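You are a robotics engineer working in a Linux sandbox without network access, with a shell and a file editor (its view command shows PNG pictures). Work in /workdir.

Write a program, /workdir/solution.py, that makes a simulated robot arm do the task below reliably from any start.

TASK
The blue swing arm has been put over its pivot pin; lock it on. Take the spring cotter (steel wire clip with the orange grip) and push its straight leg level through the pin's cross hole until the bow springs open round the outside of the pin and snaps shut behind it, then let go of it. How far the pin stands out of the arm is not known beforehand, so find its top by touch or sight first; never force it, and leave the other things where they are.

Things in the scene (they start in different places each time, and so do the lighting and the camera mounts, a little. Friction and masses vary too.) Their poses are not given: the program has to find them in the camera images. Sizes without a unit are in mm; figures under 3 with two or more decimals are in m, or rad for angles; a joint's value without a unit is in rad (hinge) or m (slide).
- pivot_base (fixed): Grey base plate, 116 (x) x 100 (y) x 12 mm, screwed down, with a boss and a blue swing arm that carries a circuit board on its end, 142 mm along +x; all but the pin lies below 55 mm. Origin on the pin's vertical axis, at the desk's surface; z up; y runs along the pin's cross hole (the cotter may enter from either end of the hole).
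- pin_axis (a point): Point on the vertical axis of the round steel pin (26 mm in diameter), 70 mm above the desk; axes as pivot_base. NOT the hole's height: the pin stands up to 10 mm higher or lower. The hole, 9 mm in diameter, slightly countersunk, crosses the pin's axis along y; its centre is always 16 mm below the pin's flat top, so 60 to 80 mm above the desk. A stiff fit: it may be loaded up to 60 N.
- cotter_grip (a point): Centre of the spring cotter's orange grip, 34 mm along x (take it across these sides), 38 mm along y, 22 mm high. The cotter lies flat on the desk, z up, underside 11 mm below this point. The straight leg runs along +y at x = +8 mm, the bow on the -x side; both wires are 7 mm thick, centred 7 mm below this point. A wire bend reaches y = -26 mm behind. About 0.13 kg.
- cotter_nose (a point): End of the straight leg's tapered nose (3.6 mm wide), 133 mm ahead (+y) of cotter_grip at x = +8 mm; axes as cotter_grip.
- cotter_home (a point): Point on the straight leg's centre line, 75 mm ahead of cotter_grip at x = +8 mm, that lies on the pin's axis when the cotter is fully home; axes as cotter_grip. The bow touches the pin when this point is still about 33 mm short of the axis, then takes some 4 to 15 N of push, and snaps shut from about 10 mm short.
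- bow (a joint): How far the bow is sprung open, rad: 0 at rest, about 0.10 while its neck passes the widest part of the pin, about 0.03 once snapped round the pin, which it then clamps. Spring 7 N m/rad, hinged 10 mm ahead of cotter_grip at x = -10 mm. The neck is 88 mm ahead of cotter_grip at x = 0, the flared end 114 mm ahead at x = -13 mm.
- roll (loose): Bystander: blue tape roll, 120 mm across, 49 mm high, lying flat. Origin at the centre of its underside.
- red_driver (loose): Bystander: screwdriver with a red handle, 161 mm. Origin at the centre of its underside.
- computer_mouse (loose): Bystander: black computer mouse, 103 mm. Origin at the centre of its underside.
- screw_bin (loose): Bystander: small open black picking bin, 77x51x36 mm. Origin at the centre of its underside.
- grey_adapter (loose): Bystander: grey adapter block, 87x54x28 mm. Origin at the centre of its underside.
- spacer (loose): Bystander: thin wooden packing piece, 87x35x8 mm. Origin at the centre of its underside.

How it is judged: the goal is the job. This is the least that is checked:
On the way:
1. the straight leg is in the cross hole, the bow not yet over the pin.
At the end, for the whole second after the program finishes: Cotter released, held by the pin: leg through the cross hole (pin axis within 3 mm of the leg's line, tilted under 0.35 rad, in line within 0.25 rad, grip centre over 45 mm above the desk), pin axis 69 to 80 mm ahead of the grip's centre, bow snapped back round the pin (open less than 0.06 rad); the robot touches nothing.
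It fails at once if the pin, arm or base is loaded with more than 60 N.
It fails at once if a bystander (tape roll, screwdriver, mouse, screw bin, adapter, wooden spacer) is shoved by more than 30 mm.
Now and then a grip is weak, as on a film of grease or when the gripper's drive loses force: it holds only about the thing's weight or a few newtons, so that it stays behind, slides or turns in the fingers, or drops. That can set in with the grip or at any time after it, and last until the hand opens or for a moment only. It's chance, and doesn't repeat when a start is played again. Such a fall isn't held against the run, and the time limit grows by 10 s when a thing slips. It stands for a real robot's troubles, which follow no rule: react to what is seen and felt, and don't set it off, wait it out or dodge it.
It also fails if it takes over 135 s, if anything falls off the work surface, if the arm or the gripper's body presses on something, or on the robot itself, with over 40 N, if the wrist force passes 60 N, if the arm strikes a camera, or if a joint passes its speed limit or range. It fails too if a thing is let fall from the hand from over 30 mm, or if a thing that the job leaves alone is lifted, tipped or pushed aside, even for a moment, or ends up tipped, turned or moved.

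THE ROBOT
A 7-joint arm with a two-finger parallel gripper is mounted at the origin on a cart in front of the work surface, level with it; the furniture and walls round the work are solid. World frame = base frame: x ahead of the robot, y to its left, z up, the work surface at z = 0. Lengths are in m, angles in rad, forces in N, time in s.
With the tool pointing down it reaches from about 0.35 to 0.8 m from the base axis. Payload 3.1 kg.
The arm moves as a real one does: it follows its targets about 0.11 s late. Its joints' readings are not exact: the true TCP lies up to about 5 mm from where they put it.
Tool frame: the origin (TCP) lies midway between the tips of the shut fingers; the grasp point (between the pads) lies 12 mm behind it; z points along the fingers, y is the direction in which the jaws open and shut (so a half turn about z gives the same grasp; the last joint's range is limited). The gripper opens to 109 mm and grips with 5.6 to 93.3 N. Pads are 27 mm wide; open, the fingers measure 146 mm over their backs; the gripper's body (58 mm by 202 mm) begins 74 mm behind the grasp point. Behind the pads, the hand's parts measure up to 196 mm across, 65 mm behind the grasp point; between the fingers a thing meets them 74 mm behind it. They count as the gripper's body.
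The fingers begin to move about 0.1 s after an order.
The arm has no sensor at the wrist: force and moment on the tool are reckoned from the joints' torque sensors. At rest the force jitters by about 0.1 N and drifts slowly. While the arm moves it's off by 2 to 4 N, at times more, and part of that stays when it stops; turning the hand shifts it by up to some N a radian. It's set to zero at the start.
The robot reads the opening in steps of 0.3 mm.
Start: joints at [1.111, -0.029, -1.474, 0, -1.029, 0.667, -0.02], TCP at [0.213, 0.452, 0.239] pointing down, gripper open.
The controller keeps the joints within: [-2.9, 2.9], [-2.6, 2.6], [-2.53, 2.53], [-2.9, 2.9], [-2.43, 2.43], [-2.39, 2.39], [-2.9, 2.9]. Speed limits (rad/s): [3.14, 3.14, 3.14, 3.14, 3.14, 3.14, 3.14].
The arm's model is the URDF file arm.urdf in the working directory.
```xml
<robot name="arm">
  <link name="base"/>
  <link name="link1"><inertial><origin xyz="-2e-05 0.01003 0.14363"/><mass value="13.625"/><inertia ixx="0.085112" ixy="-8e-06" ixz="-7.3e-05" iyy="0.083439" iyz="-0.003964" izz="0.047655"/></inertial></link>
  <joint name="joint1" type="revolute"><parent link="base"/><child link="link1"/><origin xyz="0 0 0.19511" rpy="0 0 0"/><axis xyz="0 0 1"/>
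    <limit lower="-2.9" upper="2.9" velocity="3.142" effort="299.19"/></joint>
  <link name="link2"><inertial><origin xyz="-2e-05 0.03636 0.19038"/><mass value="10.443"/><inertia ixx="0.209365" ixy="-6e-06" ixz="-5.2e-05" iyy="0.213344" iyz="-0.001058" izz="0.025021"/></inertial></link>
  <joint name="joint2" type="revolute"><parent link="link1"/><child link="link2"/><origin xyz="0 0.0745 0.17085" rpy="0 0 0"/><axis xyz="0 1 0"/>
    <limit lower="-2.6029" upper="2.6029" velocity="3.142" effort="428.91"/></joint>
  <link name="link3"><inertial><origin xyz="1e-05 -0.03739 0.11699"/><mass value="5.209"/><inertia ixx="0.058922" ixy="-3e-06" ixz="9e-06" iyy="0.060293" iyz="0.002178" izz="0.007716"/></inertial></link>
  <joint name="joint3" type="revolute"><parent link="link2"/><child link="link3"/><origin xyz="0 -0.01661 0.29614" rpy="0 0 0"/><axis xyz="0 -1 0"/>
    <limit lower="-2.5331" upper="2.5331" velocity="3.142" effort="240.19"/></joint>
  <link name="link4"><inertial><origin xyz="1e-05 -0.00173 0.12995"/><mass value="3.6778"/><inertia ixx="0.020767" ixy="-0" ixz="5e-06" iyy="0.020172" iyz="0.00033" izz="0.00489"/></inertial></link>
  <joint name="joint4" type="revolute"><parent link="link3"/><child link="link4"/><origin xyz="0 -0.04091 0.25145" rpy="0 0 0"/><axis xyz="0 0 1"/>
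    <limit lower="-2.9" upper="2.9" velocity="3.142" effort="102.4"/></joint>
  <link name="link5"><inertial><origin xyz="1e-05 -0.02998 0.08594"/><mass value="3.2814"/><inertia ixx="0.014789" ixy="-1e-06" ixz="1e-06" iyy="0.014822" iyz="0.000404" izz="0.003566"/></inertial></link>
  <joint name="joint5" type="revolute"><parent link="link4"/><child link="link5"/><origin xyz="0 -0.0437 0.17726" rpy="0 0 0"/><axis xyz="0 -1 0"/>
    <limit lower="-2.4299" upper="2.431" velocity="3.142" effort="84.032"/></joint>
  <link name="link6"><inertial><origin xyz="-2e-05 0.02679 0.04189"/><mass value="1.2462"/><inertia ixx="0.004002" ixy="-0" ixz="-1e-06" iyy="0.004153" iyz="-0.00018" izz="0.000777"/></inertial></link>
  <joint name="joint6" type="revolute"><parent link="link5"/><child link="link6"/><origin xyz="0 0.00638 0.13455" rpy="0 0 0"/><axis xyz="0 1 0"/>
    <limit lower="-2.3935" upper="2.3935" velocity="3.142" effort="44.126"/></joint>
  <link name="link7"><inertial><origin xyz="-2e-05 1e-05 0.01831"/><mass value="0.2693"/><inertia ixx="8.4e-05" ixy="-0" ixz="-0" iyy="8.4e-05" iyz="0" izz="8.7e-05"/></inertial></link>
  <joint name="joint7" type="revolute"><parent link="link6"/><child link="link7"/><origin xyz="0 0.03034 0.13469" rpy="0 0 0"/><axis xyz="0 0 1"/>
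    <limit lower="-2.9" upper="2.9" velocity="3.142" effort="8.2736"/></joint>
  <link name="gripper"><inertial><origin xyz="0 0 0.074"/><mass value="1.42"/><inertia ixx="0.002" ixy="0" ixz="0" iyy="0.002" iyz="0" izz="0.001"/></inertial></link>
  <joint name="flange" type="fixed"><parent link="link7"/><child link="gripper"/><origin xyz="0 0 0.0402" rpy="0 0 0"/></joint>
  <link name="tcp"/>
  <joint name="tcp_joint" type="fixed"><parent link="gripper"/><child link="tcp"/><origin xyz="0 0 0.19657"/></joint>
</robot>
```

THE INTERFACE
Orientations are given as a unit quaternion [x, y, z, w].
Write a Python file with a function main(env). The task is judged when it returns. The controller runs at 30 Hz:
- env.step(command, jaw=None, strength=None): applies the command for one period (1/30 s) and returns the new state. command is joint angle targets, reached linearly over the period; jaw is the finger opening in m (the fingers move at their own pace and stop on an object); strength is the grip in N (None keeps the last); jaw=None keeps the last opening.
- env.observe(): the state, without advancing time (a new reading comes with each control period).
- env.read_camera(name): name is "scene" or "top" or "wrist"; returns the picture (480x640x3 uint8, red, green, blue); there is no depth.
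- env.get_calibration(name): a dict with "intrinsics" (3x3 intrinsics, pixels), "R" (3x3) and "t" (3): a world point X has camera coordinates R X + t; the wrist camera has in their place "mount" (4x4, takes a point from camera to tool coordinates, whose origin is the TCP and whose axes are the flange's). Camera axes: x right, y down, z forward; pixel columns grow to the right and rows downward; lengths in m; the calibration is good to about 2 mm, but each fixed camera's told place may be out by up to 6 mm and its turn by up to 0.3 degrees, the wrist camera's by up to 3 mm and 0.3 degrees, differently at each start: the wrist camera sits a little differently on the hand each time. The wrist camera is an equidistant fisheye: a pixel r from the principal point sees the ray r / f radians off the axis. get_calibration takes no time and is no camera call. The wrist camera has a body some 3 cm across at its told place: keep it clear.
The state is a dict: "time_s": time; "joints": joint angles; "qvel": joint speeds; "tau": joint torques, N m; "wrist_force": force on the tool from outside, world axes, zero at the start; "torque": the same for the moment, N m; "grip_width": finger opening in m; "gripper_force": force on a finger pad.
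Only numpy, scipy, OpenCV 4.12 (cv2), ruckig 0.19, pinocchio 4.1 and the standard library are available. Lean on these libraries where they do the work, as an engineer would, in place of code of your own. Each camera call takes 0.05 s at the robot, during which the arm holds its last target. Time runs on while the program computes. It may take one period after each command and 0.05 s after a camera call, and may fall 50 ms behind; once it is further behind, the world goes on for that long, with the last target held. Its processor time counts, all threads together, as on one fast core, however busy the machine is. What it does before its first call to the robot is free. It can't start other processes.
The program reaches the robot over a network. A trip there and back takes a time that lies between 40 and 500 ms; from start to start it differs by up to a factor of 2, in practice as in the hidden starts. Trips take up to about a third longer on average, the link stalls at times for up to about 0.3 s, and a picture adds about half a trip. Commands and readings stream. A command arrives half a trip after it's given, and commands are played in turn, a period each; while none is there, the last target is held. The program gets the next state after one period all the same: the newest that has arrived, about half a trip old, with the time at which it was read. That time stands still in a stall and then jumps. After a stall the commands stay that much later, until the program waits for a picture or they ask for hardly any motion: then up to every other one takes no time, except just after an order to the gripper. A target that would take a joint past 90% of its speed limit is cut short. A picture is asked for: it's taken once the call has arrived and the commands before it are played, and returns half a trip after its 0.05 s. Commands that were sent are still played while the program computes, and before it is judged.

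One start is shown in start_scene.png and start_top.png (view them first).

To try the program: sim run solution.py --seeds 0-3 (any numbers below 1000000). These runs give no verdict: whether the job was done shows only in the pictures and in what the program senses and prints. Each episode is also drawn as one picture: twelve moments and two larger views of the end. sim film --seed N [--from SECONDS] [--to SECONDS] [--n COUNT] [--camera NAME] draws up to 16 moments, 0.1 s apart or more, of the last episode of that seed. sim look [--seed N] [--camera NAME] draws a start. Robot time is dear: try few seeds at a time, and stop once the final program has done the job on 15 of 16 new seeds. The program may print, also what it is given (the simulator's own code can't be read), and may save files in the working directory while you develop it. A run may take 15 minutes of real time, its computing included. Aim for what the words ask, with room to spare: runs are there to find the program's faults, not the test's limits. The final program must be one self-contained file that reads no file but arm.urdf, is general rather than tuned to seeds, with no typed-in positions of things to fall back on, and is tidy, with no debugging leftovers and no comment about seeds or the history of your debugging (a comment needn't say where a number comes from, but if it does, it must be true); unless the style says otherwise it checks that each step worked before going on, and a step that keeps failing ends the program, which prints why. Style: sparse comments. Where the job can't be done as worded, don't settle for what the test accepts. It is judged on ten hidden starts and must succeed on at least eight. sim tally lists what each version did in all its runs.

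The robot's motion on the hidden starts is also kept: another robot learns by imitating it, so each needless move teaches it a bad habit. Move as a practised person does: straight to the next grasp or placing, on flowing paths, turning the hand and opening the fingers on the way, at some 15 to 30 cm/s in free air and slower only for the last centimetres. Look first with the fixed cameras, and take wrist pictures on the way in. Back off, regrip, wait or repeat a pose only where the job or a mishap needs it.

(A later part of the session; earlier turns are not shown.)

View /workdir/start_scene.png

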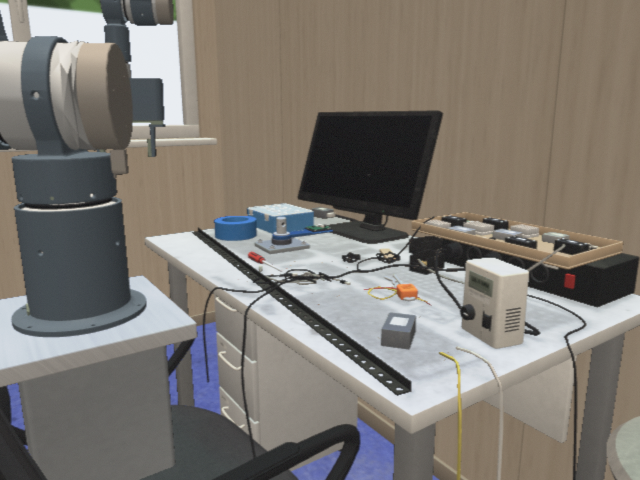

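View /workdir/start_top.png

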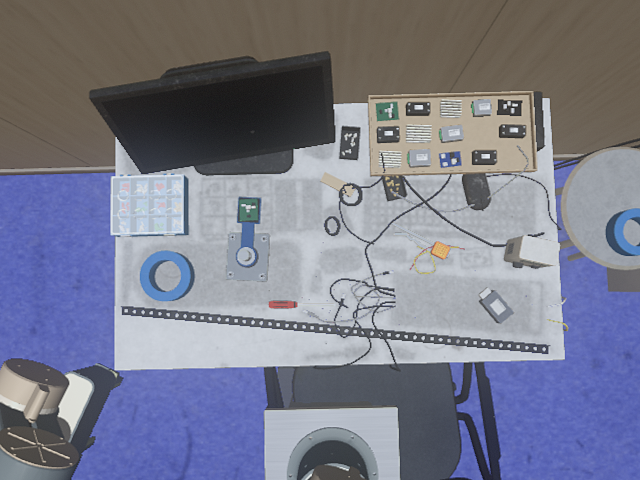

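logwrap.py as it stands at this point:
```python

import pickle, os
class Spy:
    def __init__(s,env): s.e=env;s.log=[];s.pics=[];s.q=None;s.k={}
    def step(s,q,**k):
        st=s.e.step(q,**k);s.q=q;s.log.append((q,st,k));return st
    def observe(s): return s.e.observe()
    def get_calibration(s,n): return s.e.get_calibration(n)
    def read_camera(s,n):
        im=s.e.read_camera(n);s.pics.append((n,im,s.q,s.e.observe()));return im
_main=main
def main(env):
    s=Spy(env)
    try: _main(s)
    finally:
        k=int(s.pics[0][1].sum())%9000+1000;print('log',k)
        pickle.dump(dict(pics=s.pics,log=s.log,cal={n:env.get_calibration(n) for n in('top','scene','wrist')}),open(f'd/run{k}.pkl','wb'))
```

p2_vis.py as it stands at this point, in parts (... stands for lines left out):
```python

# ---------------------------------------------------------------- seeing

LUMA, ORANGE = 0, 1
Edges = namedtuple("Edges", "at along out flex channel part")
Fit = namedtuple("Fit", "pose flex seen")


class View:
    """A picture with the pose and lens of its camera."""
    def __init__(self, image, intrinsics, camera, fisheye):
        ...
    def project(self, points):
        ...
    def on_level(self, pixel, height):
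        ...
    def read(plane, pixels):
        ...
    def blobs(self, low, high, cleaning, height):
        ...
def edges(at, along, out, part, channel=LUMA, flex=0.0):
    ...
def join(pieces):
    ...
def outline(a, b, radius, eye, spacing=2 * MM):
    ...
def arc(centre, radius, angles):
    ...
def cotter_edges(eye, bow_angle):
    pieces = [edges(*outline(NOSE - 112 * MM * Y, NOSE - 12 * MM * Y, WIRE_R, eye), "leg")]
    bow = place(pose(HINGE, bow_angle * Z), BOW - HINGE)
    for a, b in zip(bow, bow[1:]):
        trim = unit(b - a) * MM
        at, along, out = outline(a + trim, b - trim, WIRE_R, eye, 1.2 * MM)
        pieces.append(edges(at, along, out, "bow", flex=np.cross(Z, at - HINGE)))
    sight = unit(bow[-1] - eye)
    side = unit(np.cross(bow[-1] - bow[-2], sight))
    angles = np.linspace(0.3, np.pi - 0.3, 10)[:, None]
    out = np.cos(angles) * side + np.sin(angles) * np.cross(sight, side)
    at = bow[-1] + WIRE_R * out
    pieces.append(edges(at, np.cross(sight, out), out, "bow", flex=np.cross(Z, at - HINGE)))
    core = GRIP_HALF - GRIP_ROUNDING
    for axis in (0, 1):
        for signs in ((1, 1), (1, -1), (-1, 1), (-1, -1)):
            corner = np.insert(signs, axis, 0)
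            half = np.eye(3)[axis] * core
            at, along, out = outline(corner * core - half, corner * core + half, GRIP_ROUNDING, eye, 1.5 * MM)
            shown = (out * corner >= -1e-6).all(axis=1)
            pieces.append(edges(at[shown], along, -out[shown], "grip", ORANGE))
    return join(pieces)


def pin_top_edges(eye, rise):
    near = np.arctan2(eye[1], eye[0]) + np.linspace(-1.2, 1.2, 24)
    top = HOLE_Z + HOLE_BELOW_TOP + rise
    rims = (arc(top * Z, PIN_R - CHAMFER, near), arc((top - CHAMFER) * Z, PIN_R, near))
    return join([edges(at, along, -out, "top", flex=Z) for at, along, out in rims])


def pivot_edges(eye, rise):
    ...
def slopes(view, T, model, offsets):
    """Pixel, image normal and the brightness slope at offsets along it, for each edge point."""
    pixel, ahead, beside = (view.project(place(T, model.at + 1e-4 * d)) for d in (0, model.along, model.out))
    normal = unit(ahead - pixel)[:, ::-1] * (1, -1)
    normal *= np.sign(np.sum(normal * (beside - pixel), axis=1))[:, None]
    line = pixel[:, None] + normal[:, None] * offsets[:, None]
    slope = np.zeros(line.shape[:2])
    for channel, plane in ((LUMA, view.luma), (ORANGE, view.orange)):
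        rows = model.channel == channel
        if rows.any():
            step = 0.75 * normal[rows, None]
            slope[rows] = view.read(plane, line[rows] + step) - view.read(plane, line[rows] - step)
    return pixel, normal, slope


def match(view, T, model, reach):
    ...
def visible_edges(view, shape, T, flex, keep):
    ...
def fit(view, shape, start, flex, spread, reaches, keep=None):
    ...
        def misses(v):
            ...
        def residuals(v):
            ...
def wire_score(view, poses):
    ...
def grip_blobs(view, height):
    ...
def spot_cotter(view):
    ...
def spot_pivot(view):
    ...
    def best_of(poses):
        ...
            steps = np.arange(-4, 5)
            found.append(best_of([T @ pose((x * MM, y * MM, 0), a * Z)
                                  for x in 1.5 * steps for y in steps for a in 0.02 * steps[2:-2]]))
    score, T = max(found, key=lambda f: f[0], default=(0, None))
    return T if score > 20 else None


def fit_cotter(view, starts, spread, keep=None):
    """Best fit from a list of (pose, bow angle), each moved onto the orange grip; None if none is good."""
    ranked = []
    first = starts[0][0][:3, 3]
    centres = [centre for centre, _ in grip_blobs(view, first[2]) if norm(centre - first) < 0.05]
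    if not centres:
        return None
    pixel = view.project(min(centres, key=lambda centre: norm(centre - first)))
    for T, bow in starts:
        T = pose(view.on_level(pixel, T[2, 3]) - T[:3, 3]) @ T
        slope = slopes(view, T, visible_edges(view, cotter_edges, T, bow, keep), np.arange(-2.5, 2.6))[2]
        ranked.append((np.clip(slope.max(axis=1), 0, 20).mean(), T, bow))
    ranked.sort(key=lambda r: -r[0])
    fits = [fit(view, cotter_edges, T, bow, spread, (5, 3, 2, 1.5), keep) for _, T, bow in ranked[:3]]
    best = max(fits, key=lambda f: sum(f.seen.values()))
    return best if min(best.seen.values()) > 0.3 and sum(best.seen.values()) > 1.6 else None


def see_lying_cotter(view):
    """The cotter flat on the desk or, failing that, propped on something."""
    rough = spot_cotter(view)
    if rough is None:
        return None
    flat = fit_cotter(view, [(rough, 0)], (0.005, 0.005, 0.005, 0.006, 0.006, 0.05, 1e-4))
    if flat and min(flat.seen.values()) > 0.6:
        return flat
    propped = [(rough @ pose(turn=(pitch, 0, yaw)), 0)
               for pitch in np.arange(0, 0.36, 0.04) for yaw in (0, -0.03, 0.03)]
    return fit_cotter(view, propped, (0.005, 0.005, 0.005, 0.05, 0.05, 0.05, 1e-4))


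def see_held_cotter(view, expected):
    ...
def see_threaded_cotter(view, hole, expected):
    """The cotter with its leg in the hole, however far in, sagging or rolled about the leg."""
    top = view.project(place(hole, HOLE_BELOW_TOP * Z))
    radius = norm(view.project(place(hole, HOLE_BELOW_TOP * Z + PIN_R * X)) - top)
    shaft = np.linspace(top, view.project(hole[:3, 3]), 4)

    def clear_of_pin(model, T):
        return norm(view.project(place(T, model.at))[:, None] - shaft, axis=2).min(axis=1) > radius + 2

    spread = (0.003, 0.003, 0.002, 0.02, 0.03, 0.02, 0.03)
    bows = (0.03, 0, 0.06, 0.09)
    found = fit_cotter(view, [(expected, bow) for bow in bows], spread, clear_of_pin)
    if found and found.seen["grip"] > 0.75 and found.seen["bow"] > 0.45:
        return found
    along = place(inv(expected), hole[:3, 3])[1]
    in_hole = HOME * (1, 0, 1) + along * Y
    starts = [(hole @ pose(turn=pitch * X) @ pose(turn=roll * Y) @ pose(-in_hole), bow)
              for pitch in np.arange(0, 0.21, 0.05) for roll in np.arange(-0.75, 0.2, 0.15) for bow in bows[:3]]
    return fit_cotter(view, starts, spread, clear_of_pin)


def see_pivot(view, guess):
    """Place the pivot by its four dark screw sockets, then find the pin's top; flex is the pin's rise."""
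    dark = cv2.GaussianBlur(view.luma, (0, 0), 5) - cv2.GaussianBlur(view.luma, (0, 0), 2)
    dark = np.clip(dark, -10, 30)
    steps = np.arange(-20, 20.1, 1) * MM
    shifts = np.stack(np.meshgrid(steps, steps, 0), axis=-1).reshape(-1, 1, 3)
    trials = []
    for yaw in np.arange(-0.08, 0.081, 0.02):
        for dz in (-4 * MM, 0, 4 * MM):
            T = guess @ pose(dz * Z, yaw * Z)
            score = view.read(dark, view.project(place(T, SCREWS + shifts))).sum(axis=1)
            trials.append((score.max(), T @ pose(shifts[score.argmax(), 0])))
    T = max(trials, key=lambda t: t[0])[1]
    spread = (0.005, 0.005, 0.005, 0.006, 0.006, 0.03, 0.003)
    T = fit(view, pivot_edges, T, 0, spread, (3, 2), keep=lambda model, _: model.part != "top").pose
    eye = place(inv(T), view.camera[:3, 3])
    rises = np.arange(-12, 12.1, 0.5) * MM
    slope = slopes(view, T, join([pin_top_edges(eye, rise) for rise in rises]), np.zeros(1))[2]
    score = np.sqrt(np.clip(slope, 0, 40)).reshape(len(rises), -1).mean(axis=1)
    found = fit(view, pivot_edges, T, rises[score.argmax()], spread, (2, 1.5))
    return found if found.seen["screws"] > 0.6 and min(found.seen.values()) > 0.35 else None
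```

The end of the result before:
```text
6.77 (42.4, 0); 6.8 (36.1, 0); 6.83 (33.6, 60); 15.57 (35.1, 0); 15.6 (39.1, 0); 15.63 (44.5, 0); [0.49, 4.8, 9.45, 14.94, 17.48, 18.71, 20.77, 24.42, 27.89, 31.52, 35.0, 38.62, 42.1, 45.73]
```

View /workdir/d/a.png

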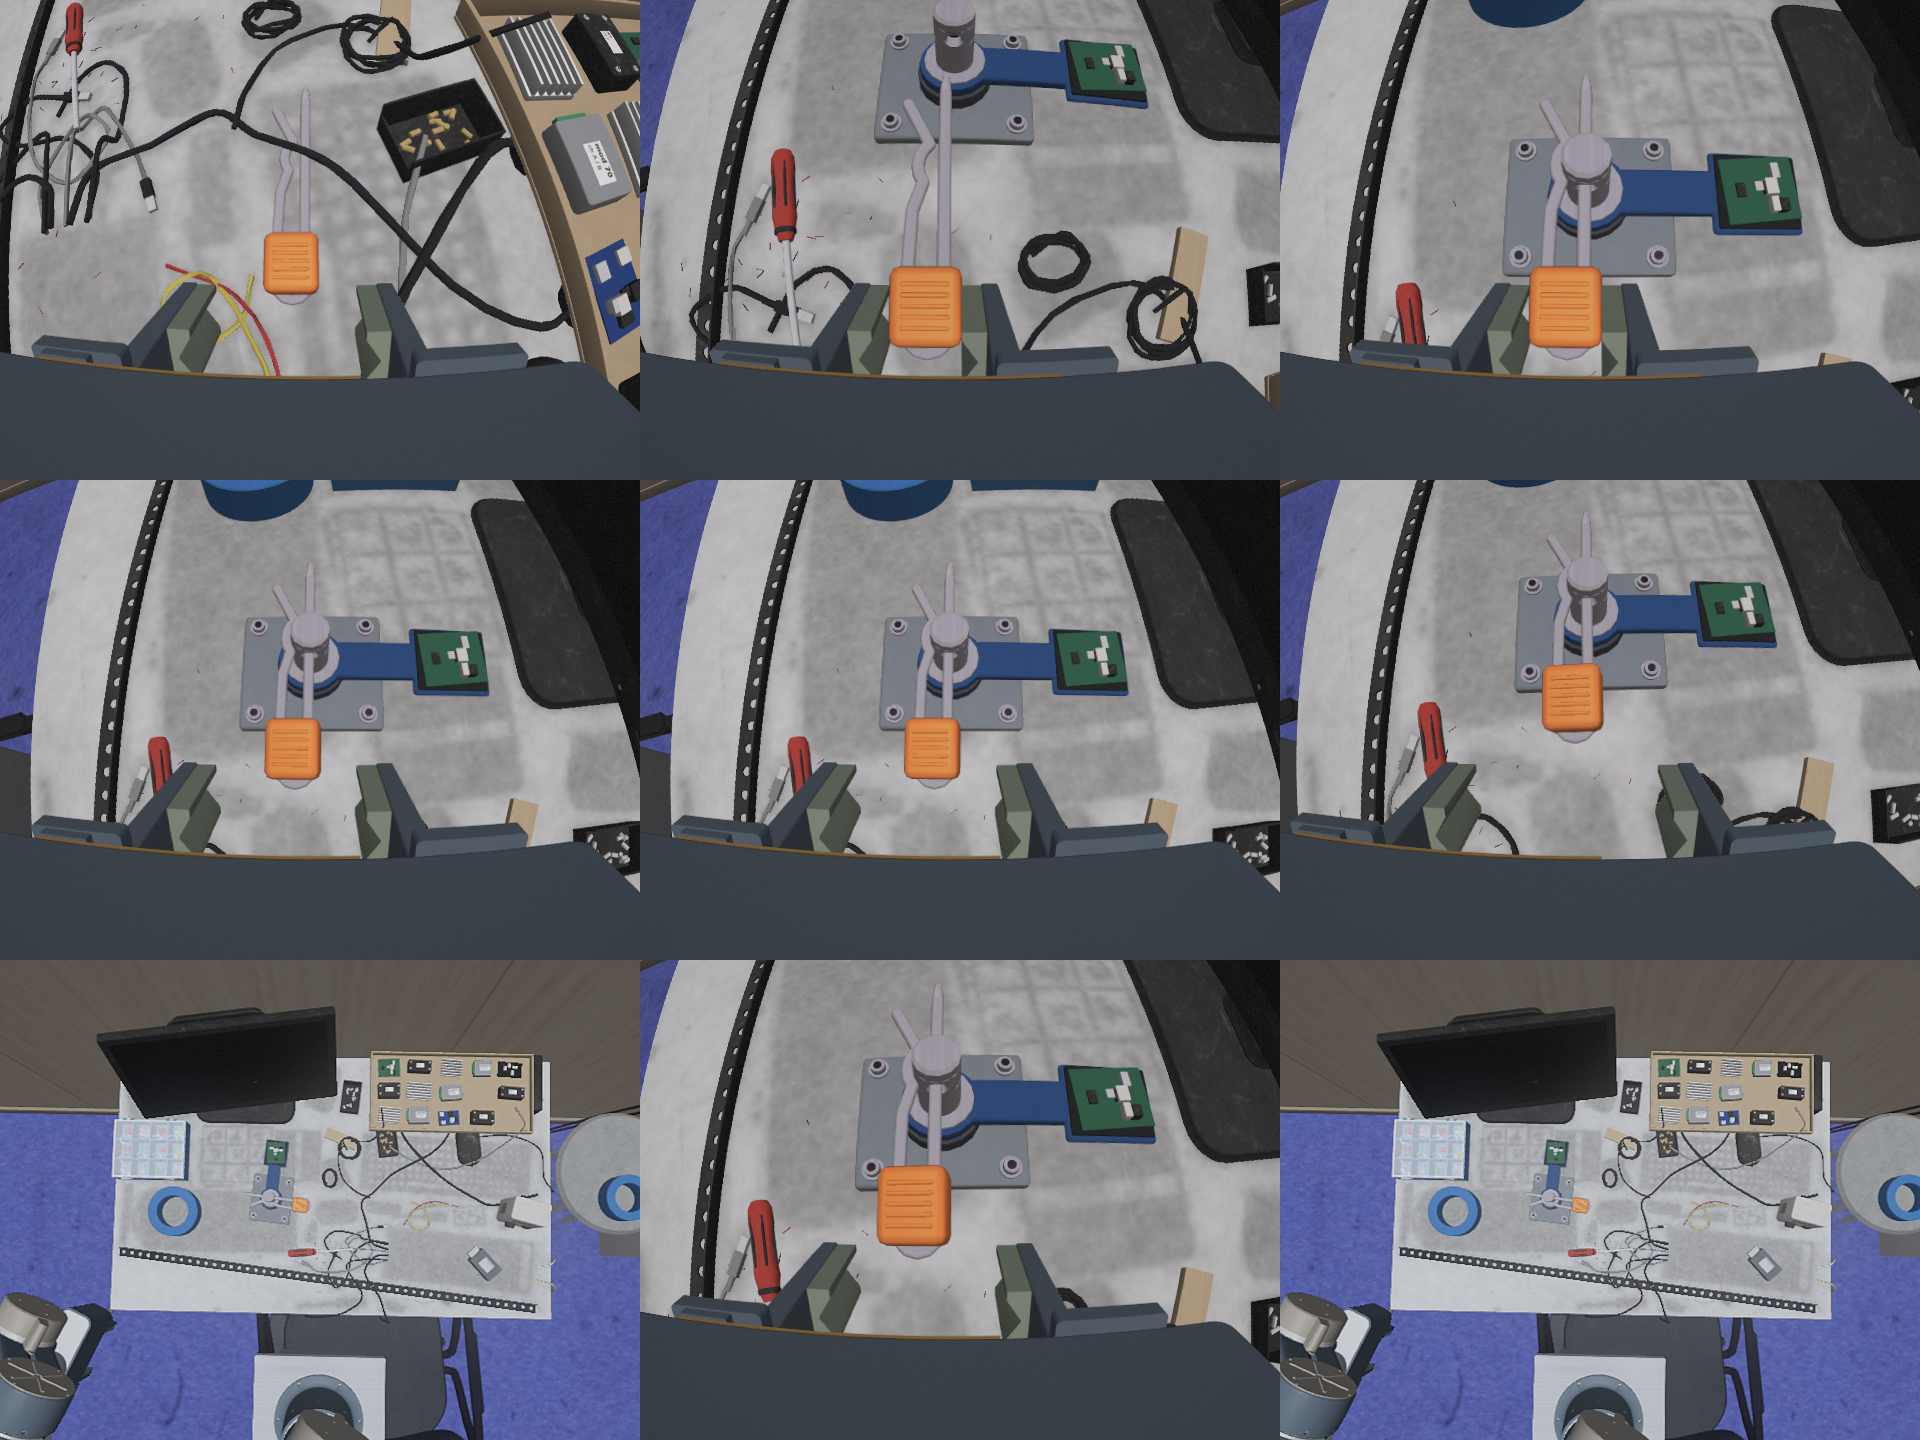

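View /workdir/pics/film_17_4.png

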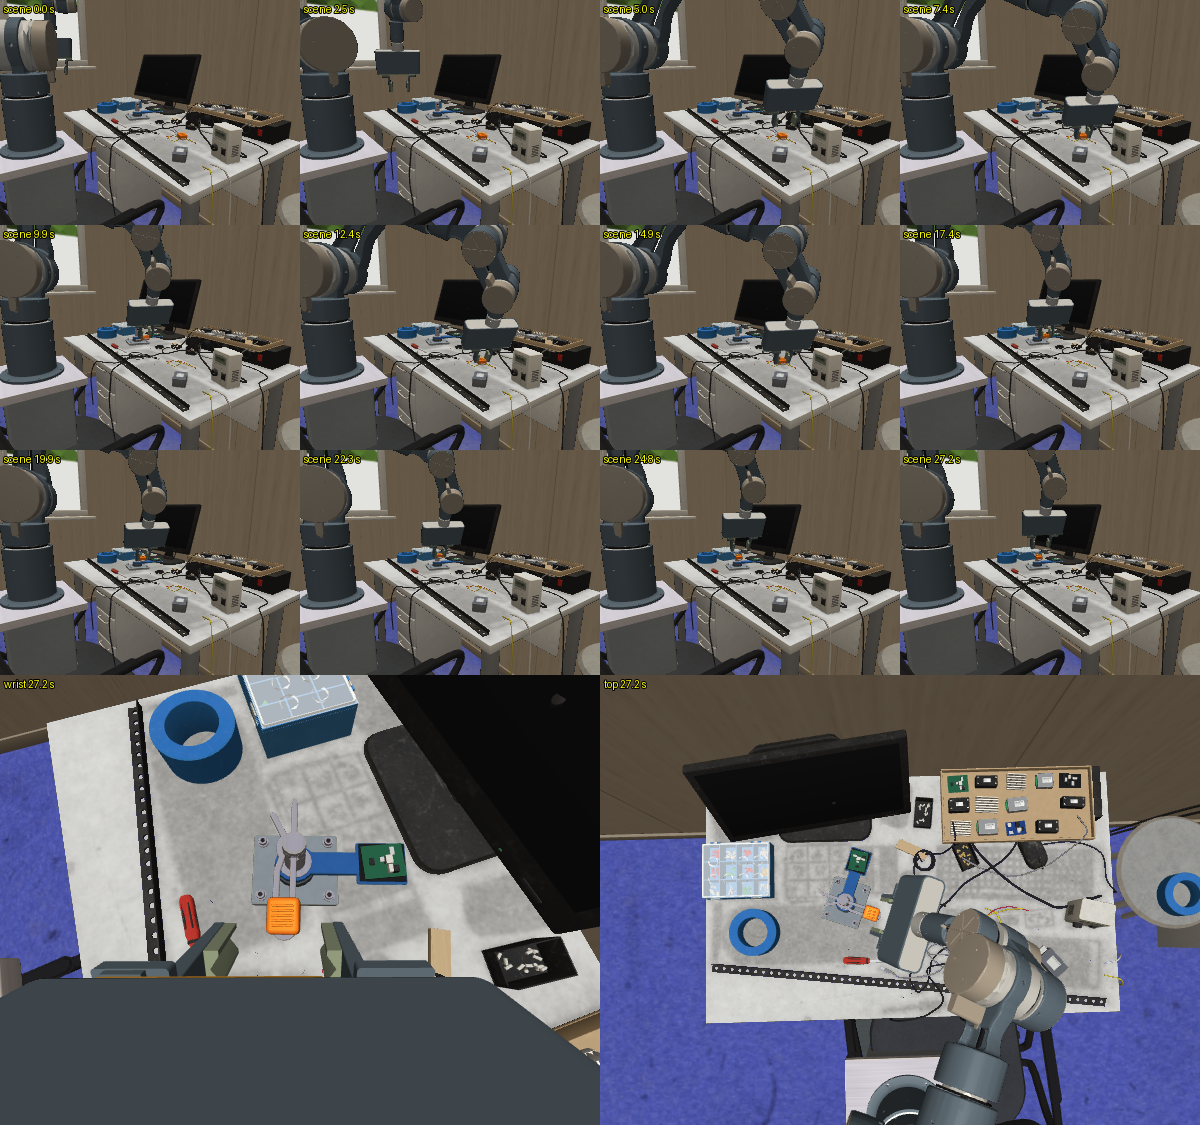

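```bash
cd /workdir; cat > replay.py <<'E'
exec(open('dbg.py').read()+open('p3_arm.py').read()+open('p4_job.py').read())
import sys
_fit=fit
def analyse(k,verbose=False):
    global fit
    d=pickle.load(open(f'd/run{k}.pkl','rb'));P=spot_pivot(mkview(d,0));O=[];H=None
    for i in range(1,len(d['pics'])):
        if d['pics'][i][0]!='wrist':continue
        v=mkview(d,i);st=d['pics'][i][3];A=fk(st['joints']);t=time.process_time()
        near=H is not None and place(inv(H),A[:3,3])[1]>-.135 and A[2,3]>.05
        if near:
            e=H@pose(SEATED*Y-NOSE) if st['grip_width']>.04 else A@held
            if verbose:
                def fit(*a,**kw):
                    f=_fit(*a,**kw);print('      ',show(inv(H)@f.pose),round(f.flex,3),{a:round(b,2) for a,b in f.seen.items()});return f
            g=see_threaded_cotter(v,H,e);fit=_fit;w='thr ';r=g and ((NOSE-place(inv(g.pose),H[:3,3]))*1e3).round(1),g and show(inv(H)@g.pose)[3:],g and round(g.flex,3)
        elif st['grip_width']>.04: g=see_lying_cotter(v);w='lie ';r=g and show(g.pose),
        else:
            g=see_held_cotter(v,A@inv(GRASP));w='held';f=see_pivot(v,P)
            if g: held=inv(A)@g.pose
            if f: H=pose(place(f.pose,(HOLE_Z+f.flex-SIGHT_BIAS)*Z),heading(f.pose)*Z);P=f.pose
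            r=g and show(GRASP@held),f and (show(H)[[0,1,2,5]],round(f.flex*1e3,1),np.round(list(f.seen.values()),2)),round(st['gripper_force'])
        print(k,i,round(st['time_s'],1),w,*r,g and np.round(list(g.seen.values()),2),round(time.process_time()-t,2))
        O.append(overlay(v,[(cotter_edges,g)] if g else [],(200,0,180,380),2))
    return O
if __name__=='__main__':
    O=[]
    for k in sys.argv[1:]:
        if k!='v': O+=analyse(k,'v' in sys.argv)[:8]
    O=O[:15];O+=[O[0]*0]*(-len(O)%5);cv2.imwrite('d/a.png',np.vstack([np.hstack(O[i:i+5]) for i in range(0,len(O),5)]))
E
python3 replay.py 4 5 6 v | head -70
```

View /workdir/d/a.png

```text
4 1 4.9 lie  [ 474.74 -243.03   11.64   -0.06   -0.13  -24.35] [0.92 0.97 0.92] 0.05
4 2 9.8 held [-1.48  0.49  0.24 -0.17  0.11 -0.47] (array([501.39, 114.11,  75.33,   3.77]), np.float64(6.1), array([1.  , 0.98, 0.96])) 60 [0.9  1.   0.85] 0.14
       [ -8.46 -75.43   7.41  -0.05   0.44  -0.08] 0.02 {'bow': 0.8, 'grip': 1.0, 'leg': 0.72}
       [ -8.46 -75.43   7.41  -0.04   0.43  -0.08] 0.02 {'bow': 0.8, 'grip': 1.0, 'leg': 0.72}
       [ -8.46 -75.44   7.44  -0.04   0.38  -0.08] 0.02 {'bow': 0.81, 'grip': 1.0, 'leg': 0.7}
4 3 15.4 thr  [-0.4 57.5  0.3] [-0.05  0.44 -0.08] 0.02 [0.8  1.   0.72] 0.08
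       [ -9.53 -76.37   1.78   4.17  -2.91  -0.94] 0.024 {'bow': 0.7, 'grip': 1.0, 'leg': 0.68}
       [ -9.54 -76.36   1.76   4.18  -2.9   -0.94] 0.024 {'bow': 0.7, 'grip': 1.0, 'leg': 0.68}
       [ -9.59 -76.44   1.1    1.28  -3.36  -0.71] 0.079 {'bow': 0.17, 'grip': 0.83, 'leg': 0.65}
4 4 18.1 thr  [-0.2 56.8  0.7] [ 4.17 -2.91 -0.94] 0.024 [0.7  1.   0.68] 0.09
5 1 4.8 lie  [ 521.99 -247.92    8.85   -0.01   -0.07  -23.29] [0.94 0.95 0.97] 0.05
5 2 9.7 held [ -1.58  -4.04  -8.17 -15.07   0.02  -0.04] (array([553.3 , 147.05,  74.61, -19.06]), np.float64(8.7), array([1.  , 0.48, 1.  ])) 60 [0.9  1.   0.96] 0.15
5 3 13.5 lie  [ 519.09 -247.19    9.06   -0.17   -0.04  -21.71] [0.97 0.98 1.  ] 0.05
5 4 17.5 held [-1.47 -0.06  0.06 -0.08  0.08 -0.47] (array([553.3 , 147.1 ,  74.58, -19.05]), np.float64(8.7), array([1.  , 0.5 , 0.98])) 60 [0.77 1.   0.86] 0.14
       [ -8.13 -75.33   6.9    0.13   0.06  -0.18] 0.019 {'bow': 0.71, 'grip': 1.0, 'leg': 0.72}
       [ -8.13 -75.33   6.9    0.14   0.06  -0.18] 0.019 {'bow': 0.72, 'grip': 1.0, 'leg': 0.72}
       [ -8.15 -75.23   7.23   1.76   1.39  -0.3 ] 0.11 {'bow': 0.12, 'grip': 1.0, 'leg': 0.69}
5 5 23.1 thr  [ 0.1 57.7  0.1] [ 0.14  0.06 -0.18] 0.019 [0.72 1.   0.72] 0.08
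       [ -8.86 -76.15   1.     4.21  -1.91  -0.93] 0.023 {'bow': 0.59, 'grip': 1.0, 'leg': 0.62}
       [ -8.86 -76.16   1.03   4.22  -1.91  -0.93] 0.023 {'bow': 0.6, 'grip': 1.0, 'leg': 0.62}
       [ -8.95 -76.14   0.     0.74  -2.42  -0.74] 0.078 {'bow': 0.19, 'grip': 0.91, 'leg': 0.59}
5 6 25.6 thr  [ 0.4 57.  -0.1] [ 4.22 -1.91 -0.93] 0.023 [0.6  1.   0.62] 0.09
6 1 4.8 lie  [ 555.76 -222.87   12.57   -0.09   -0.13  -13.51] [0.79 1.   0.88] 0.05
6 2 9.4 held [-0.62  0.27  0.08 -0.25 -0.02  0.02] (array([529.26, 125.46,  74.85,  -5.65]), np.float64(4.9), array([1.  , 0.79, 0.94])) 60 [0.73 1.   0.73] 0.14
       [ -8.43 -75.37   7.07   0.42   0.21  -0.18] 0.02 {'bow': 0.49, 'grip': 1.0, 'leg': 0.65}
       [ -8.43 -75.37   7.06   0.44   0.19  -0.18] 0.02 {'bow': 0.47, 'grip': 1.0, 'leg': 0.65}
       [ -8.44 -75.26   7.24   1.91   0.83  -0.26] 0.111 {'bow': 0.12, 'grip': 1.0, 'leg': 0.66}
6 3 14.9 thr  [-0.2 57.7  0.6] [ 0.42  0.21 -0.18] 0.02 [0.49 1.   0.65] 0.08
       [ -9.34 -76.39   2.77   2.94  -2.56  -0.83] 0.023 {'bow': 0.29, 'grip': 1.0, 'leg': 0.53}
       [ -9.15 -76.66   5.3    4.46  -0.46  -0.86] 0.109 {'bow': 0.14, 'grip': 0.98, 'leg': 0.58}
       [ -9.34 -76.4    2.68   3.13  -2.65  -0.85] 0.024 {'bow': 0.3, 'grip': 1.0, 'leg': 0.53}
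       [-10.   -75.63  -3.14   8.77 -39.77  -5.59] -0.018 {'bow': 0.39, 'grip': 0.7, 'leg': 0.39}
       [ -9.98 -76.31   1.34   4.78 -40.56  -3.05] -0.022 {'bow': 0.42, 'grip': 0.88, 'leg': 0.4}
       [ -9.93 -76.37   2.59   2.99 -40.88  -1.84] -0.023 {'bow': 0.45, 'grip': 0.86, 'leg': 0.39}
6 4 17.5 thr  [ 4.  56.8  3.8] [  2.99 -40.88  -1.84] -0.023 [0.45 0.86 0.39] 0.41
       [ -9.65 -76.17   2.25   2.63  -2.36  -0.69] 0.019 {'bow': 0.28, 'grip': 1.0, 'leg': 0.47}
       [ -9.32 -76.49   6.45   3.37   0.93  -0.71] 0.108 {'bow': 0.15, 'grip': 0.77, 'leg': 0.52}
       [ -9.61 -76.15   2.69   2.28  -2.08  -0.66] 0.019 {'bow': 0.26, 'grip': 0.77, 'leg': 0.47}
       [-10.34 -76.04   0.49   4.9  -40.68  -3.07] -0.024 {'bow': 0.39, 'grip': 0.88, 'leg': 0.32}
       [-10.28 -76.06   1.94   3.07 -41.11  -1.85] -0.025 {'bow': 0.41, 'grip': 0.86, 'leg': 0.32}
       [-10.39 -75.61  -3.09   8.35 -39.93  -5.32] -0.022 {'bow': 0.38, 'grip': 0.8, 'leg': 0.37}
6 5 18.7 thr  None None None None 0.41
       [ -9.41 -76.58   6.08   1.55  -0.03  -0.85] 0.024 {'bow': 0.39, 'grip': 0.77, 'leg': 0.44}
       [ -9.43 -76.53   5.7    1.75  -0.27  -0.87] 0.025 {'bow': 0.4, 'grip': 0.77, 'leg': 0.44}
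       [ -9.32 -76.92   7.39   2.52   1.37  -0.85] 0.112 {'bow': 0.14, 'grip': 0.77, 'leg': 0.52}
       [-10.42 -75.39  -2.24   7.28 -40.27  -4.78] -0.022 {'bow': 0.43, 'grip': 0.66, 'leg': 0.4}
       [-10.36 -74.91  -4.79   9.58 -40.04  -6.23] -0.017 {'bow': 0.41, 'grip': 0.55, 'leg': 0.4}
       [-10.11 -75.17  -2.03   6.92 -11.12  -1.95] 0.036 {'bow': 0.37, 'grip': 1.0, 'leg': 0.47}
6 6 20.8 thr  [ 0.2 58.   1.6] [  6.92 -11.12  -1.95] 0.036 [0.37 1.   0.47] 0.42
       [-10.1  -75.8    1.6    3.34  -4.39  -1.31] 0.021 {'bow': 0.46, 'grip': 0.95, 'leg': 0.51}
       [ -9.44 -76.19   6.6    2.33   1.83  -1.1 ] 0.109 {'bow': 0.11, 'grip': 0.77, 'leg': 0.48}
       [ -9.44 -76.19   6.62   2.31   1.85  -1.09] 0.109 {'bow': 0.11, 'grip': 0.77, 'leg': 0.48}
6 8 27.9 thr  [-0.2 57.3 -0.3] [ 3.34 -4.39 -1.31] 0.021 [0.46 0.95 0.51] 0.1
       [ -9.72 -75.92   4.74   1.02  -1.07  -1.06] 0.019 {'bow': 0.32, 'grip': 0.77, 'leg': 0.42}
       [ -9.5  -76.21   6.67   2.21   1.29  -1.12] 0.11 {'bow': 0.11, 'grip': 0.77, 'leg': 0.45}
       [ -9.5  -76.21   6.69   2.2    1.31  -1.12] 0.11 {'bow': 0.12, 'grip': 0.77, 'leg': 0.45}
       [-10.39 -74.89  -6.12   2.45 -42.07  -1.76] 0.047 {'bow': 0.33, 'grip': 0.45, 'leg': 0.25}
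       [-10.38 -75.    -2.94  -1.07 -42.05   0.61] 0.039 {'bow': 0.35, 'grip': 0.45, 'leg': 0.21}
       [-10.43 -76.15   5.9   -0.15 -42.21  -0.18] -0.027 {'bow': 0.42, 'grip': 0.67, 'leg': 0.36}
6 10 35.0 thr  None None None None 0.41
       [ -9.79 -75.84   4.26   1.26  -1.64  -1.13] 0.019 {'bow': 0.37, 'grip': 0.77, 'leg': 0.51}
       [ -9.49 -76.18   6.68   2.22   1.59  -1.15] 0.109 {'bow': 0.1, 'grip': 0.77, 'leg': 0.43}
       [ -9.48 -76.18   6.71   2.2    1.61  -1.15] 0.109 {'bow': 0.11, 'grip': 0.77, 'leg': 0.43}
       [-10.51 -75.02  -5.68   2.41 -41.71  -1.8 ] 0.049 {'bow': 0.33, 'grip': 0.48, 'leg': 0.24}
       [-10.43 -75.28  -2.34  -0.64 -42.04   0.31] 0.043 {'bow': 0.34, 'grip': 0.45, 'leg': 0.25}
       [-10.49 -75.04  -5.55   2.65 -41.97  -1.98] 0.052 {'bow': 0.31, 'grip': 0.5, 'leg': 0.24}
6 12 42.1 thr  None None None None 0.4
```

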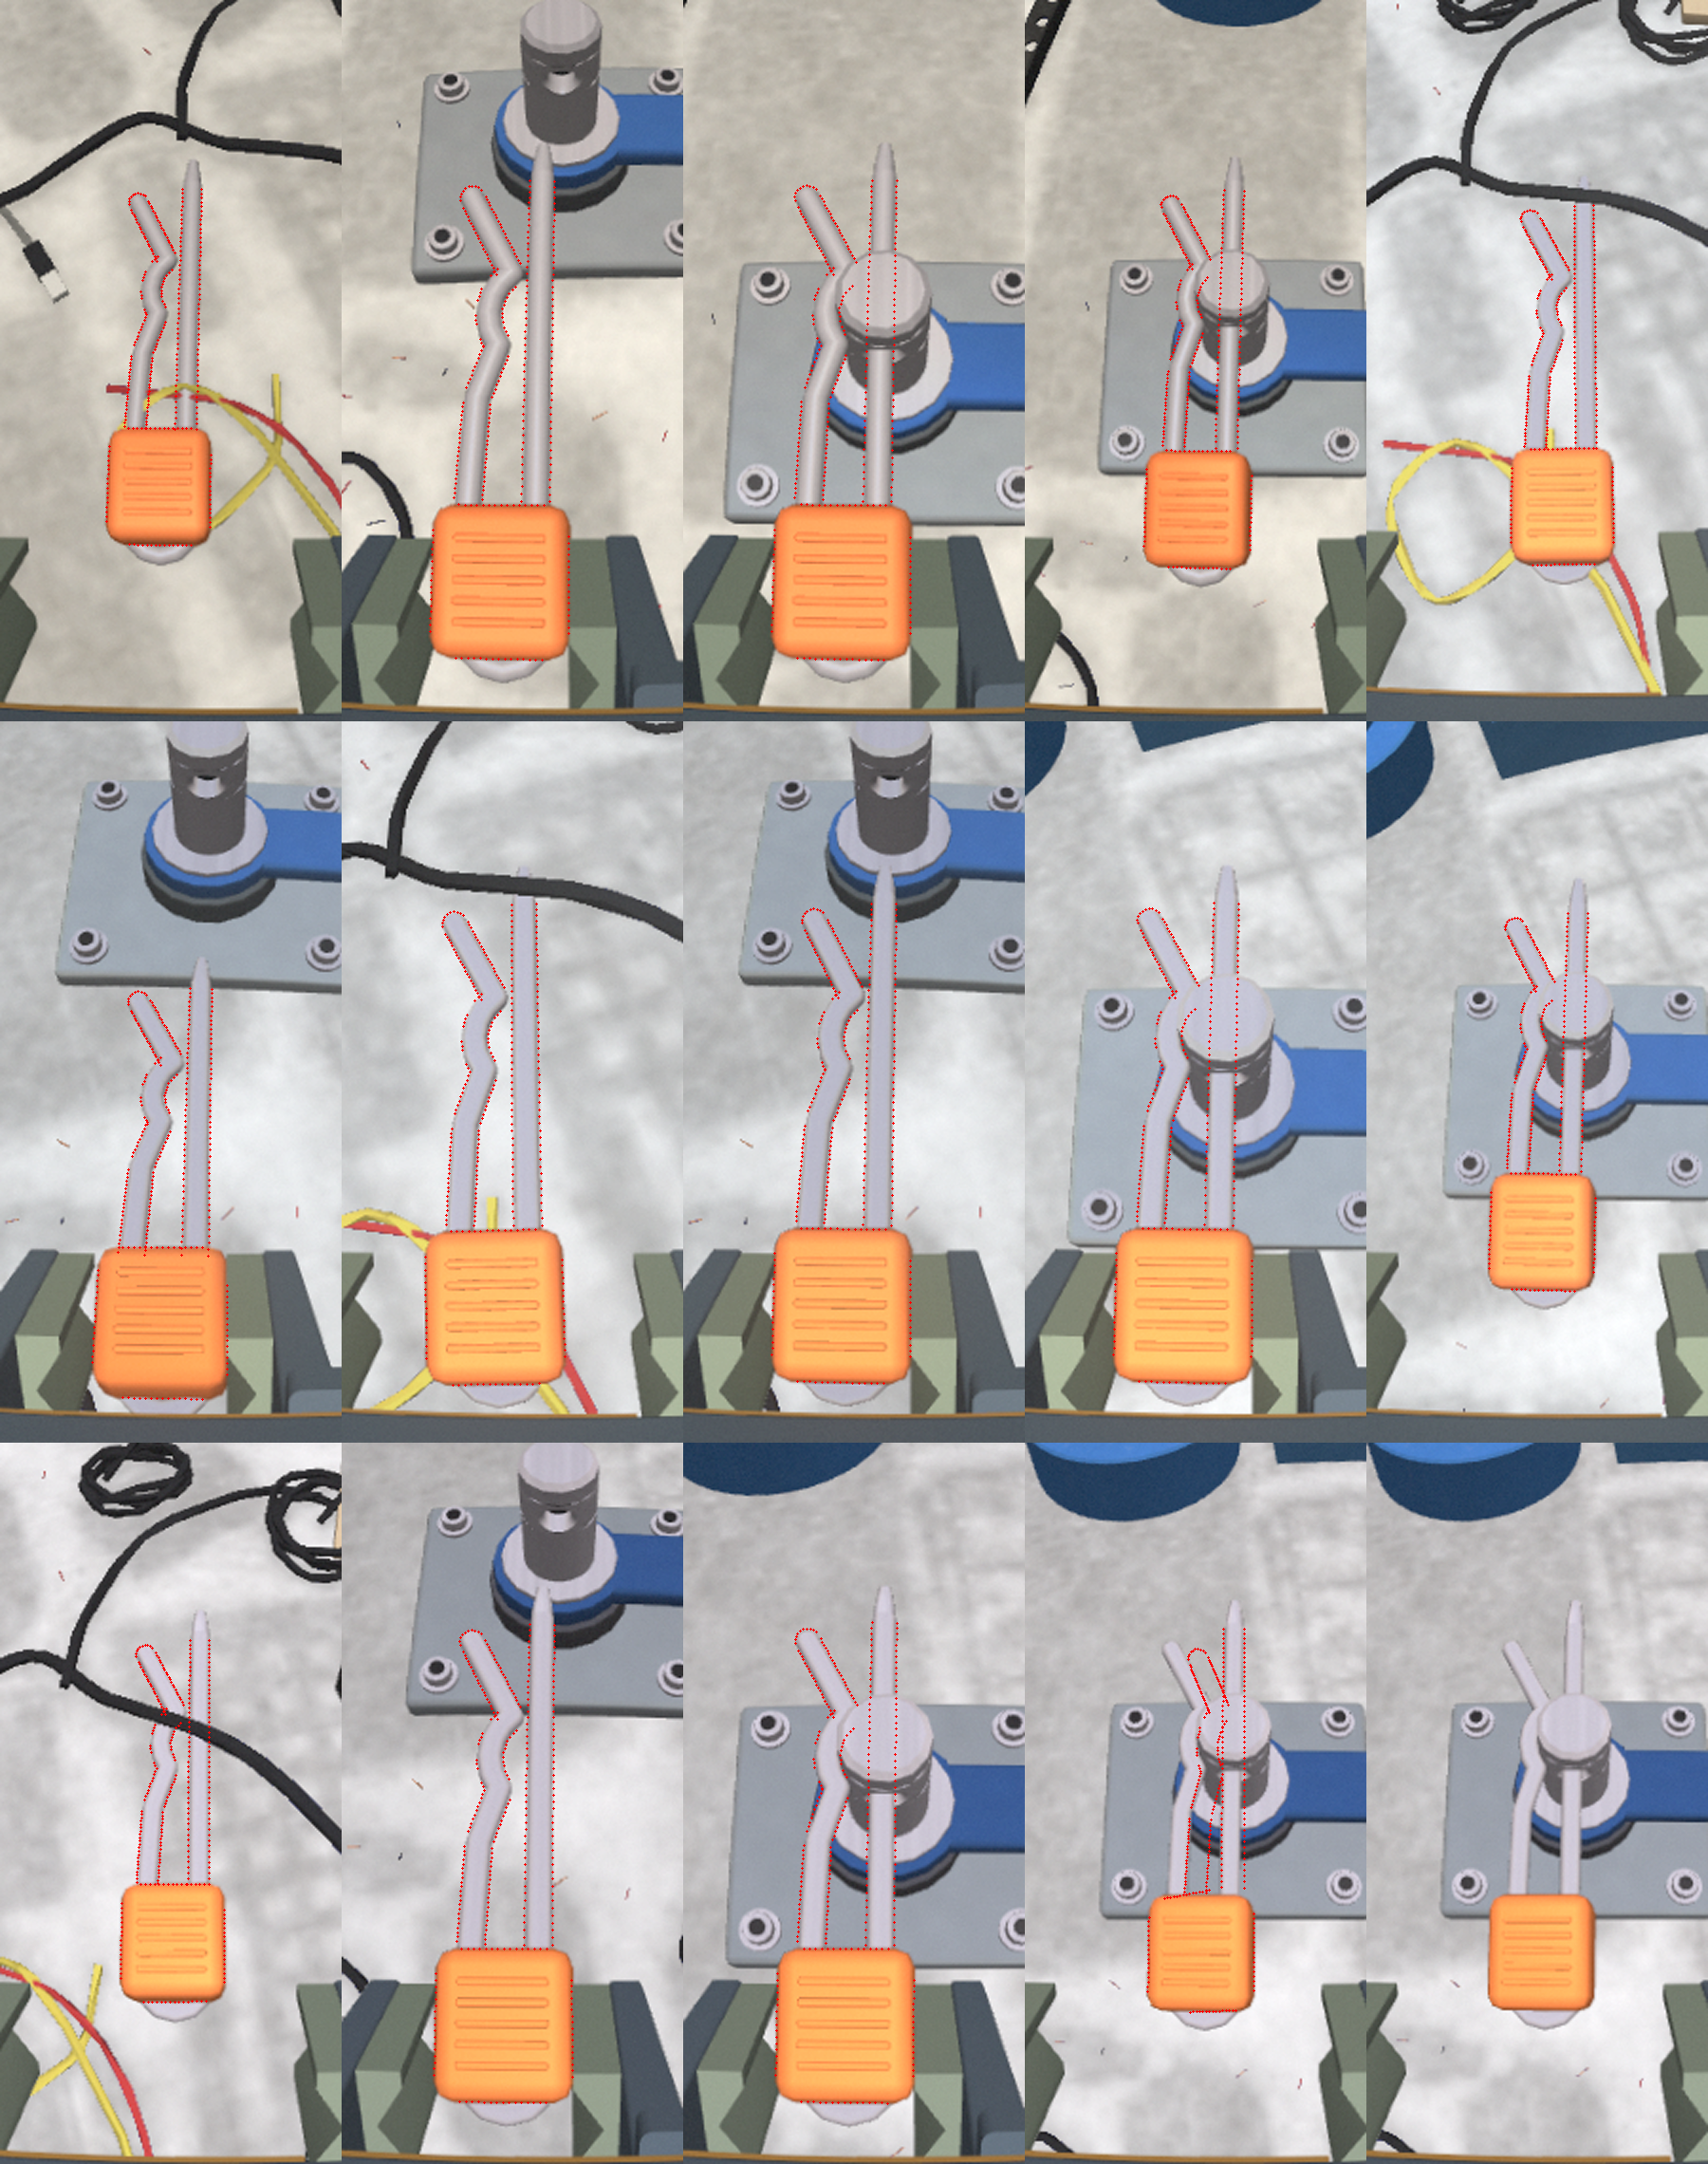

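```bash
cd /workdir; cp p2_vis.py p2_old.py; python3 - <<'E'
s=open('p2_vis.py').read()
s=s.replace("LUMA, ORANGE = 0, 1","LUMA, ORANGE, WIRE = range(3)")
s=s.replace('eye), "leg")','eye), "leg", WIRE)').replace('"bow", flex','"bow", WIRE, flex')
a=s.index("    line = pixel[:, None] + normal");b=s.index("    return pixel, normal, slope")
s=s[:a]+'''    slope = np.zeros((len(pixel), len(offsets)))
    for channel in np.unique(model.channel):
        rows = model.channel == channel

        def level(shift):
            line = pixel[rows, None] + normal[rows, None] * (offsets[:, None] + shift)
            return view.read(view.orange if channel == ORANGE else view.luma, line)

        slope[rows] = level(0.75) - level(-0.75)
        if channel == WIRE:
            # A wire's dark border shows against a light ground; against a dark one its light middle does.
            dark_ground = level(-3) - np.maximum(level(1), level(3)) > 20
            slope[rows] = np.where(dark_ground, level(-1.6) - level(-0.1), slope[rows])
'''+s[b:]
s=s.replace('''    return join([edges(at, along, -out, "top", flex=Z) for at, along, out in rims])
''','''    return join([edges(at, along, -out, part, flex=Z) for (at, along, out), part in zip(rims, ("top", "rim"))])
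''').replace('model.part != "top"','~model.flex.any(axis=1)')
a=s.index("    slope = slopes(view, T, join([pin_top");b=s.index("    found = fit(view, pivot_edges, T, rises")
s=s[:a]+'''    model = join([pin_top_edges(eye, rise) for rise in rises])
    # The chamfer's lower rim shows in any light, its upper one only in some.
    strength = np.clip(slopes(view, T, model, np.zeros(1))[2][:, 0], 0, np.where(model.part == "rim", 30, 8))
    score = strength.reshape(len(rises), -1).mean(axis=1)
'''+s[b:]
s=s.replace('found.seen["screws"] > 0.6 and min(found.seen.values()) > 0.35','min(found.seen["screws"], found.seen["rim"]) > 0.6')
s=s.replace('''    best = max(fits, key=lambda f: sum(f.seen.values()))
    return best if min(best.seen.values()) > 0.3 and sum(best.seen.values()) > 1.6 else None
''','''    best = max(fits, key=quality)
    return best if quality(best) > 0.5 and best.seen["leg"] > 0.3 else None
''').replace('''def fit_cotter(''','''def quality(found):
    return np.mean(list(found.seen.values())) if found else 0


def fit_cotter(''')
s=s.replace('''if found and found.seen["grip"] > 0.75 and found.seen["bow"] > 0.45:''','if quality(found) > 0.7:').replace("    return fit_cotter(view, starts, spread, clear_of_pin)","    return max(found, fit_cotter(view, starts, spread, clear_of_pin), key=quality)")
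s=s.replace("if flat and min(flat.seen.values()) > 0.6:","if quality(flat) > 0.75:").replace("    return fit_cotter(view, propped, (0.005, 0.005, 0.005, 0.05, 0.05, 0.05, 1e-4))","    return max(flat, fit_cotter(view, propped, (0.005, 0.005, 0.005, 0.05, 0.05, 0.05, 1e-4)), key=quality)")
open('p2_vis.py','w').write(s)
E
python3 replay.py 4 5 6 3 2| sed 's/np.float64//;s/array//g'
```

```text
4 1 4.9 lie  [ 474.74 -243.03   11.65   -0.06   -0.11  -24.35] [0.94 0.97 0.92] 0.06
4 2 9.8 held [-1.48  0.49  0.29 -0.23  0.12 -0.47] (([501.39, 114.11,  75.33,   3.77]), (6.1), ([0.96, 1.  , 1.  , 0.96])) 60 [0.95 1.   0.97] 0.16
4 3 15.4 thr  [-0.4 57.5  0.1] [-0.17  0.54 -0.09] 0.02 [0.88 1.   0.93] 0.1
4 4 18.1 thr  [-0.3 56.9 -0.2] [ 3.83 -3.37 -0.93] 0.021 [0.72 1.   0.98] 0.11
5 1 4.8 lie  [ 521.99 -247.92    8.85   -0.01   -0.07  -23.29] [0.94 0.95 0.97] 0.05
5 2 9.7 held [ -1.58  -4.04  -8.18 -15.08   0.02  -0.04] (([553.3 , 147.05,  74.61, -19.06]), (8.7), ([0.96, 1.  , 0.  , 1.  ])) 60 [0.9  1.   0.95] 0.18
5 3 13.5 lie  [ 519.09 -247.19    9.07   -0.16   -0.04  -21.71] [0.98 0.98 1.  ] 0.05
5 4 17.5 held [-1.47 -0.05  0.04  0.01  0.07 -0.49] (([553.3 , 147.1 ,  74.58, -19.05]), (8.7), ([1.  , 1.  , 0.  , 0.98])) 60 [0.82 1.   0.96] 0.15
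5 5 23.1 thr  [ 0.1 57.7  0.1] [ 0.17  0.24 -0.2 ] 0.02 [0.8  1.   0.95] 0.08
5 6 25.6 thr  [ 0.4 57.  -0.1] [ 4.26 -1.97 -0.94] 0.024 [0.78 1.   0.95] 0.1
6 1 4.8 lie  [ 555.76 -222.87   12.55   -0.08   -0.13  -13.51] [0.79 1.   0.89] 0.05
6 2 9.4 held [-0.65  0.29 -0.07 -0.03  0.01 -0.03] (([529.26, 125.46,  74.85,  -5.65]), (4.9), ([0.96, 1.  , 0.62, 0.94])) 60 [0.85 1.   0.84] 0.16
6 3 14.9 thr  [-0.2 57.6 -0.1] [ 0.12 -0.29 -0.18] 0.019 [0.64 1.   0.77] 0.09
6 4 17.5 thr  [-0.1 56.8 -0.3] [ 3.38 -3.61 -0.92] 0.023 [0.66 1.   0.95] 0.11
6 5 18.7 thr  [-0.4 56.9 -0.7] [ 3.45 -3.46 -0.94] 0.023 [0.63 1.   0.93] 0.11
6 6 20.8 thr  [-0.2 57.1 -0.2] [ 3.13 -3.36 -0.99] 0.024 [0.68 0.77 0.89] 0.1
6 8 27.9 thr  [-0.2 57.2 -1.4] [ 1.79 -2.68 -1.19] 0.019 [0.61 0.77 0.82] 0.1
6 10 35.0 thr  [-0.2 57.1 -1.4] [ 1.09 -2.31 -1.11] 0.018 [0.59 0.77 0.8 ] 0.1
6 12 42.1 thr  [-0.1 57.1 -1.8] [ 0.9  -2.12 -1.18] 0.018 [0.62 0.77 0.82] 0.1
3 1 4.8 lie  [ 520.67 -211.96    9.13    0.06    0.01  -31.19] [0.88 0.89 0.9 ] 0.05
3 2 9.9 held [-1.1  -6.88 -0.17 -0.07  0.14 -0.15] (([512.71, 120.62,  63.02, -18.89]), (-3.2), ([1., 1., 1., 1.])) 60 [0.86 1.   0.95] 0.16
3 3 12.1 held [-1.08 -6.9  -0.22 -0.14  0.07 -0.12] (([513.07, 120.05,  63.25, -18.93]), (-3.1), ([1.  , 1.  , 1.  , 0.83])) 60 [0.86 1.   0.91] 0.15
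3 4 27.4 thr  [-0.9  5.  -0.2] [-0.29 -0.11 -0.01] 0.001 [0.88 1.   0.86] 0.09
3 5 31.5 thr  [-0.2 57.8 -0.1] [-0.54 -0.13  0.02] 0.028 [0.7  1.   0.82] 0.08
3 6 34.1 thr  [-0.5 57.2  0.4] [ 3.93 -0.72 -0.09] 0.02 [0.71 1.   0.79] 0.09
2 1 4.9 lie  [ 491.99 -245.52   10.67    0.01   -0.01   -8.62] [0.94 0.88 0.97] 0.05
2 2 8.0 held [-3.62 -6.   -0.11 -0.07  0.01 -0.03] None 39 [0.95 0.81 0.97] 0.15
2 3 11.3 held [-3.54 -6.98 -0.53 -3.77  0.18 -0.04] (([525.98, 189.83,  70.8 ,  20.7 ]), (2.5), ([0.96, 1.  , 0.46, 0.98])) 40 [0.88 0.78 0.88] 0.16
2 4 13.5 held [-3.56 -6.98 -0.65 -3.75  0.19 -0.06] (([526.1 , 189.37,  70.96,  20.58]), (2.6), ([0.96, 1.  , 0.38, 0.83])) 40 [0.81 0.81 0.82] 0.17
2 5 18.0 thr  [-0.1 18.  25.6] [ 0.14  0.53 -0.12] -0.007 [0.69 0.83 0.73] 0.12
2 6 23.0 thr  [ 0.3 19.  20. ] [ 1.57 -0.17 -0.18] -0.004 [0.75 0.83 0.75] 0.12
2 7 26.6 held [-3.55 -6.96 -0.63 -3.8   0.17 -0.05] (([526.2 , 189.24,  70.85,  20.6 ]), (2.6), ([0.79, 1.  , 0.38, 0.77])) 40 [0.75 0.78 0.82] 0.18
2 8 29.7 held [-3.56 -6.97 -0.66 -3.73  0.19 -0.07] (([526.17, 189.4 ,  70.86,  20.61]), (2.5), ([0.96, 1.  , 0.5 , 0.79])) 40 [0.79 0.8  0.82] 0.16
2 9 35.9 thr  [ 1.7 -8.2 -8.8] [-0.17 -0.08 -0.18] -0.004 [0.86 0.83 0.81] 0.1
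```

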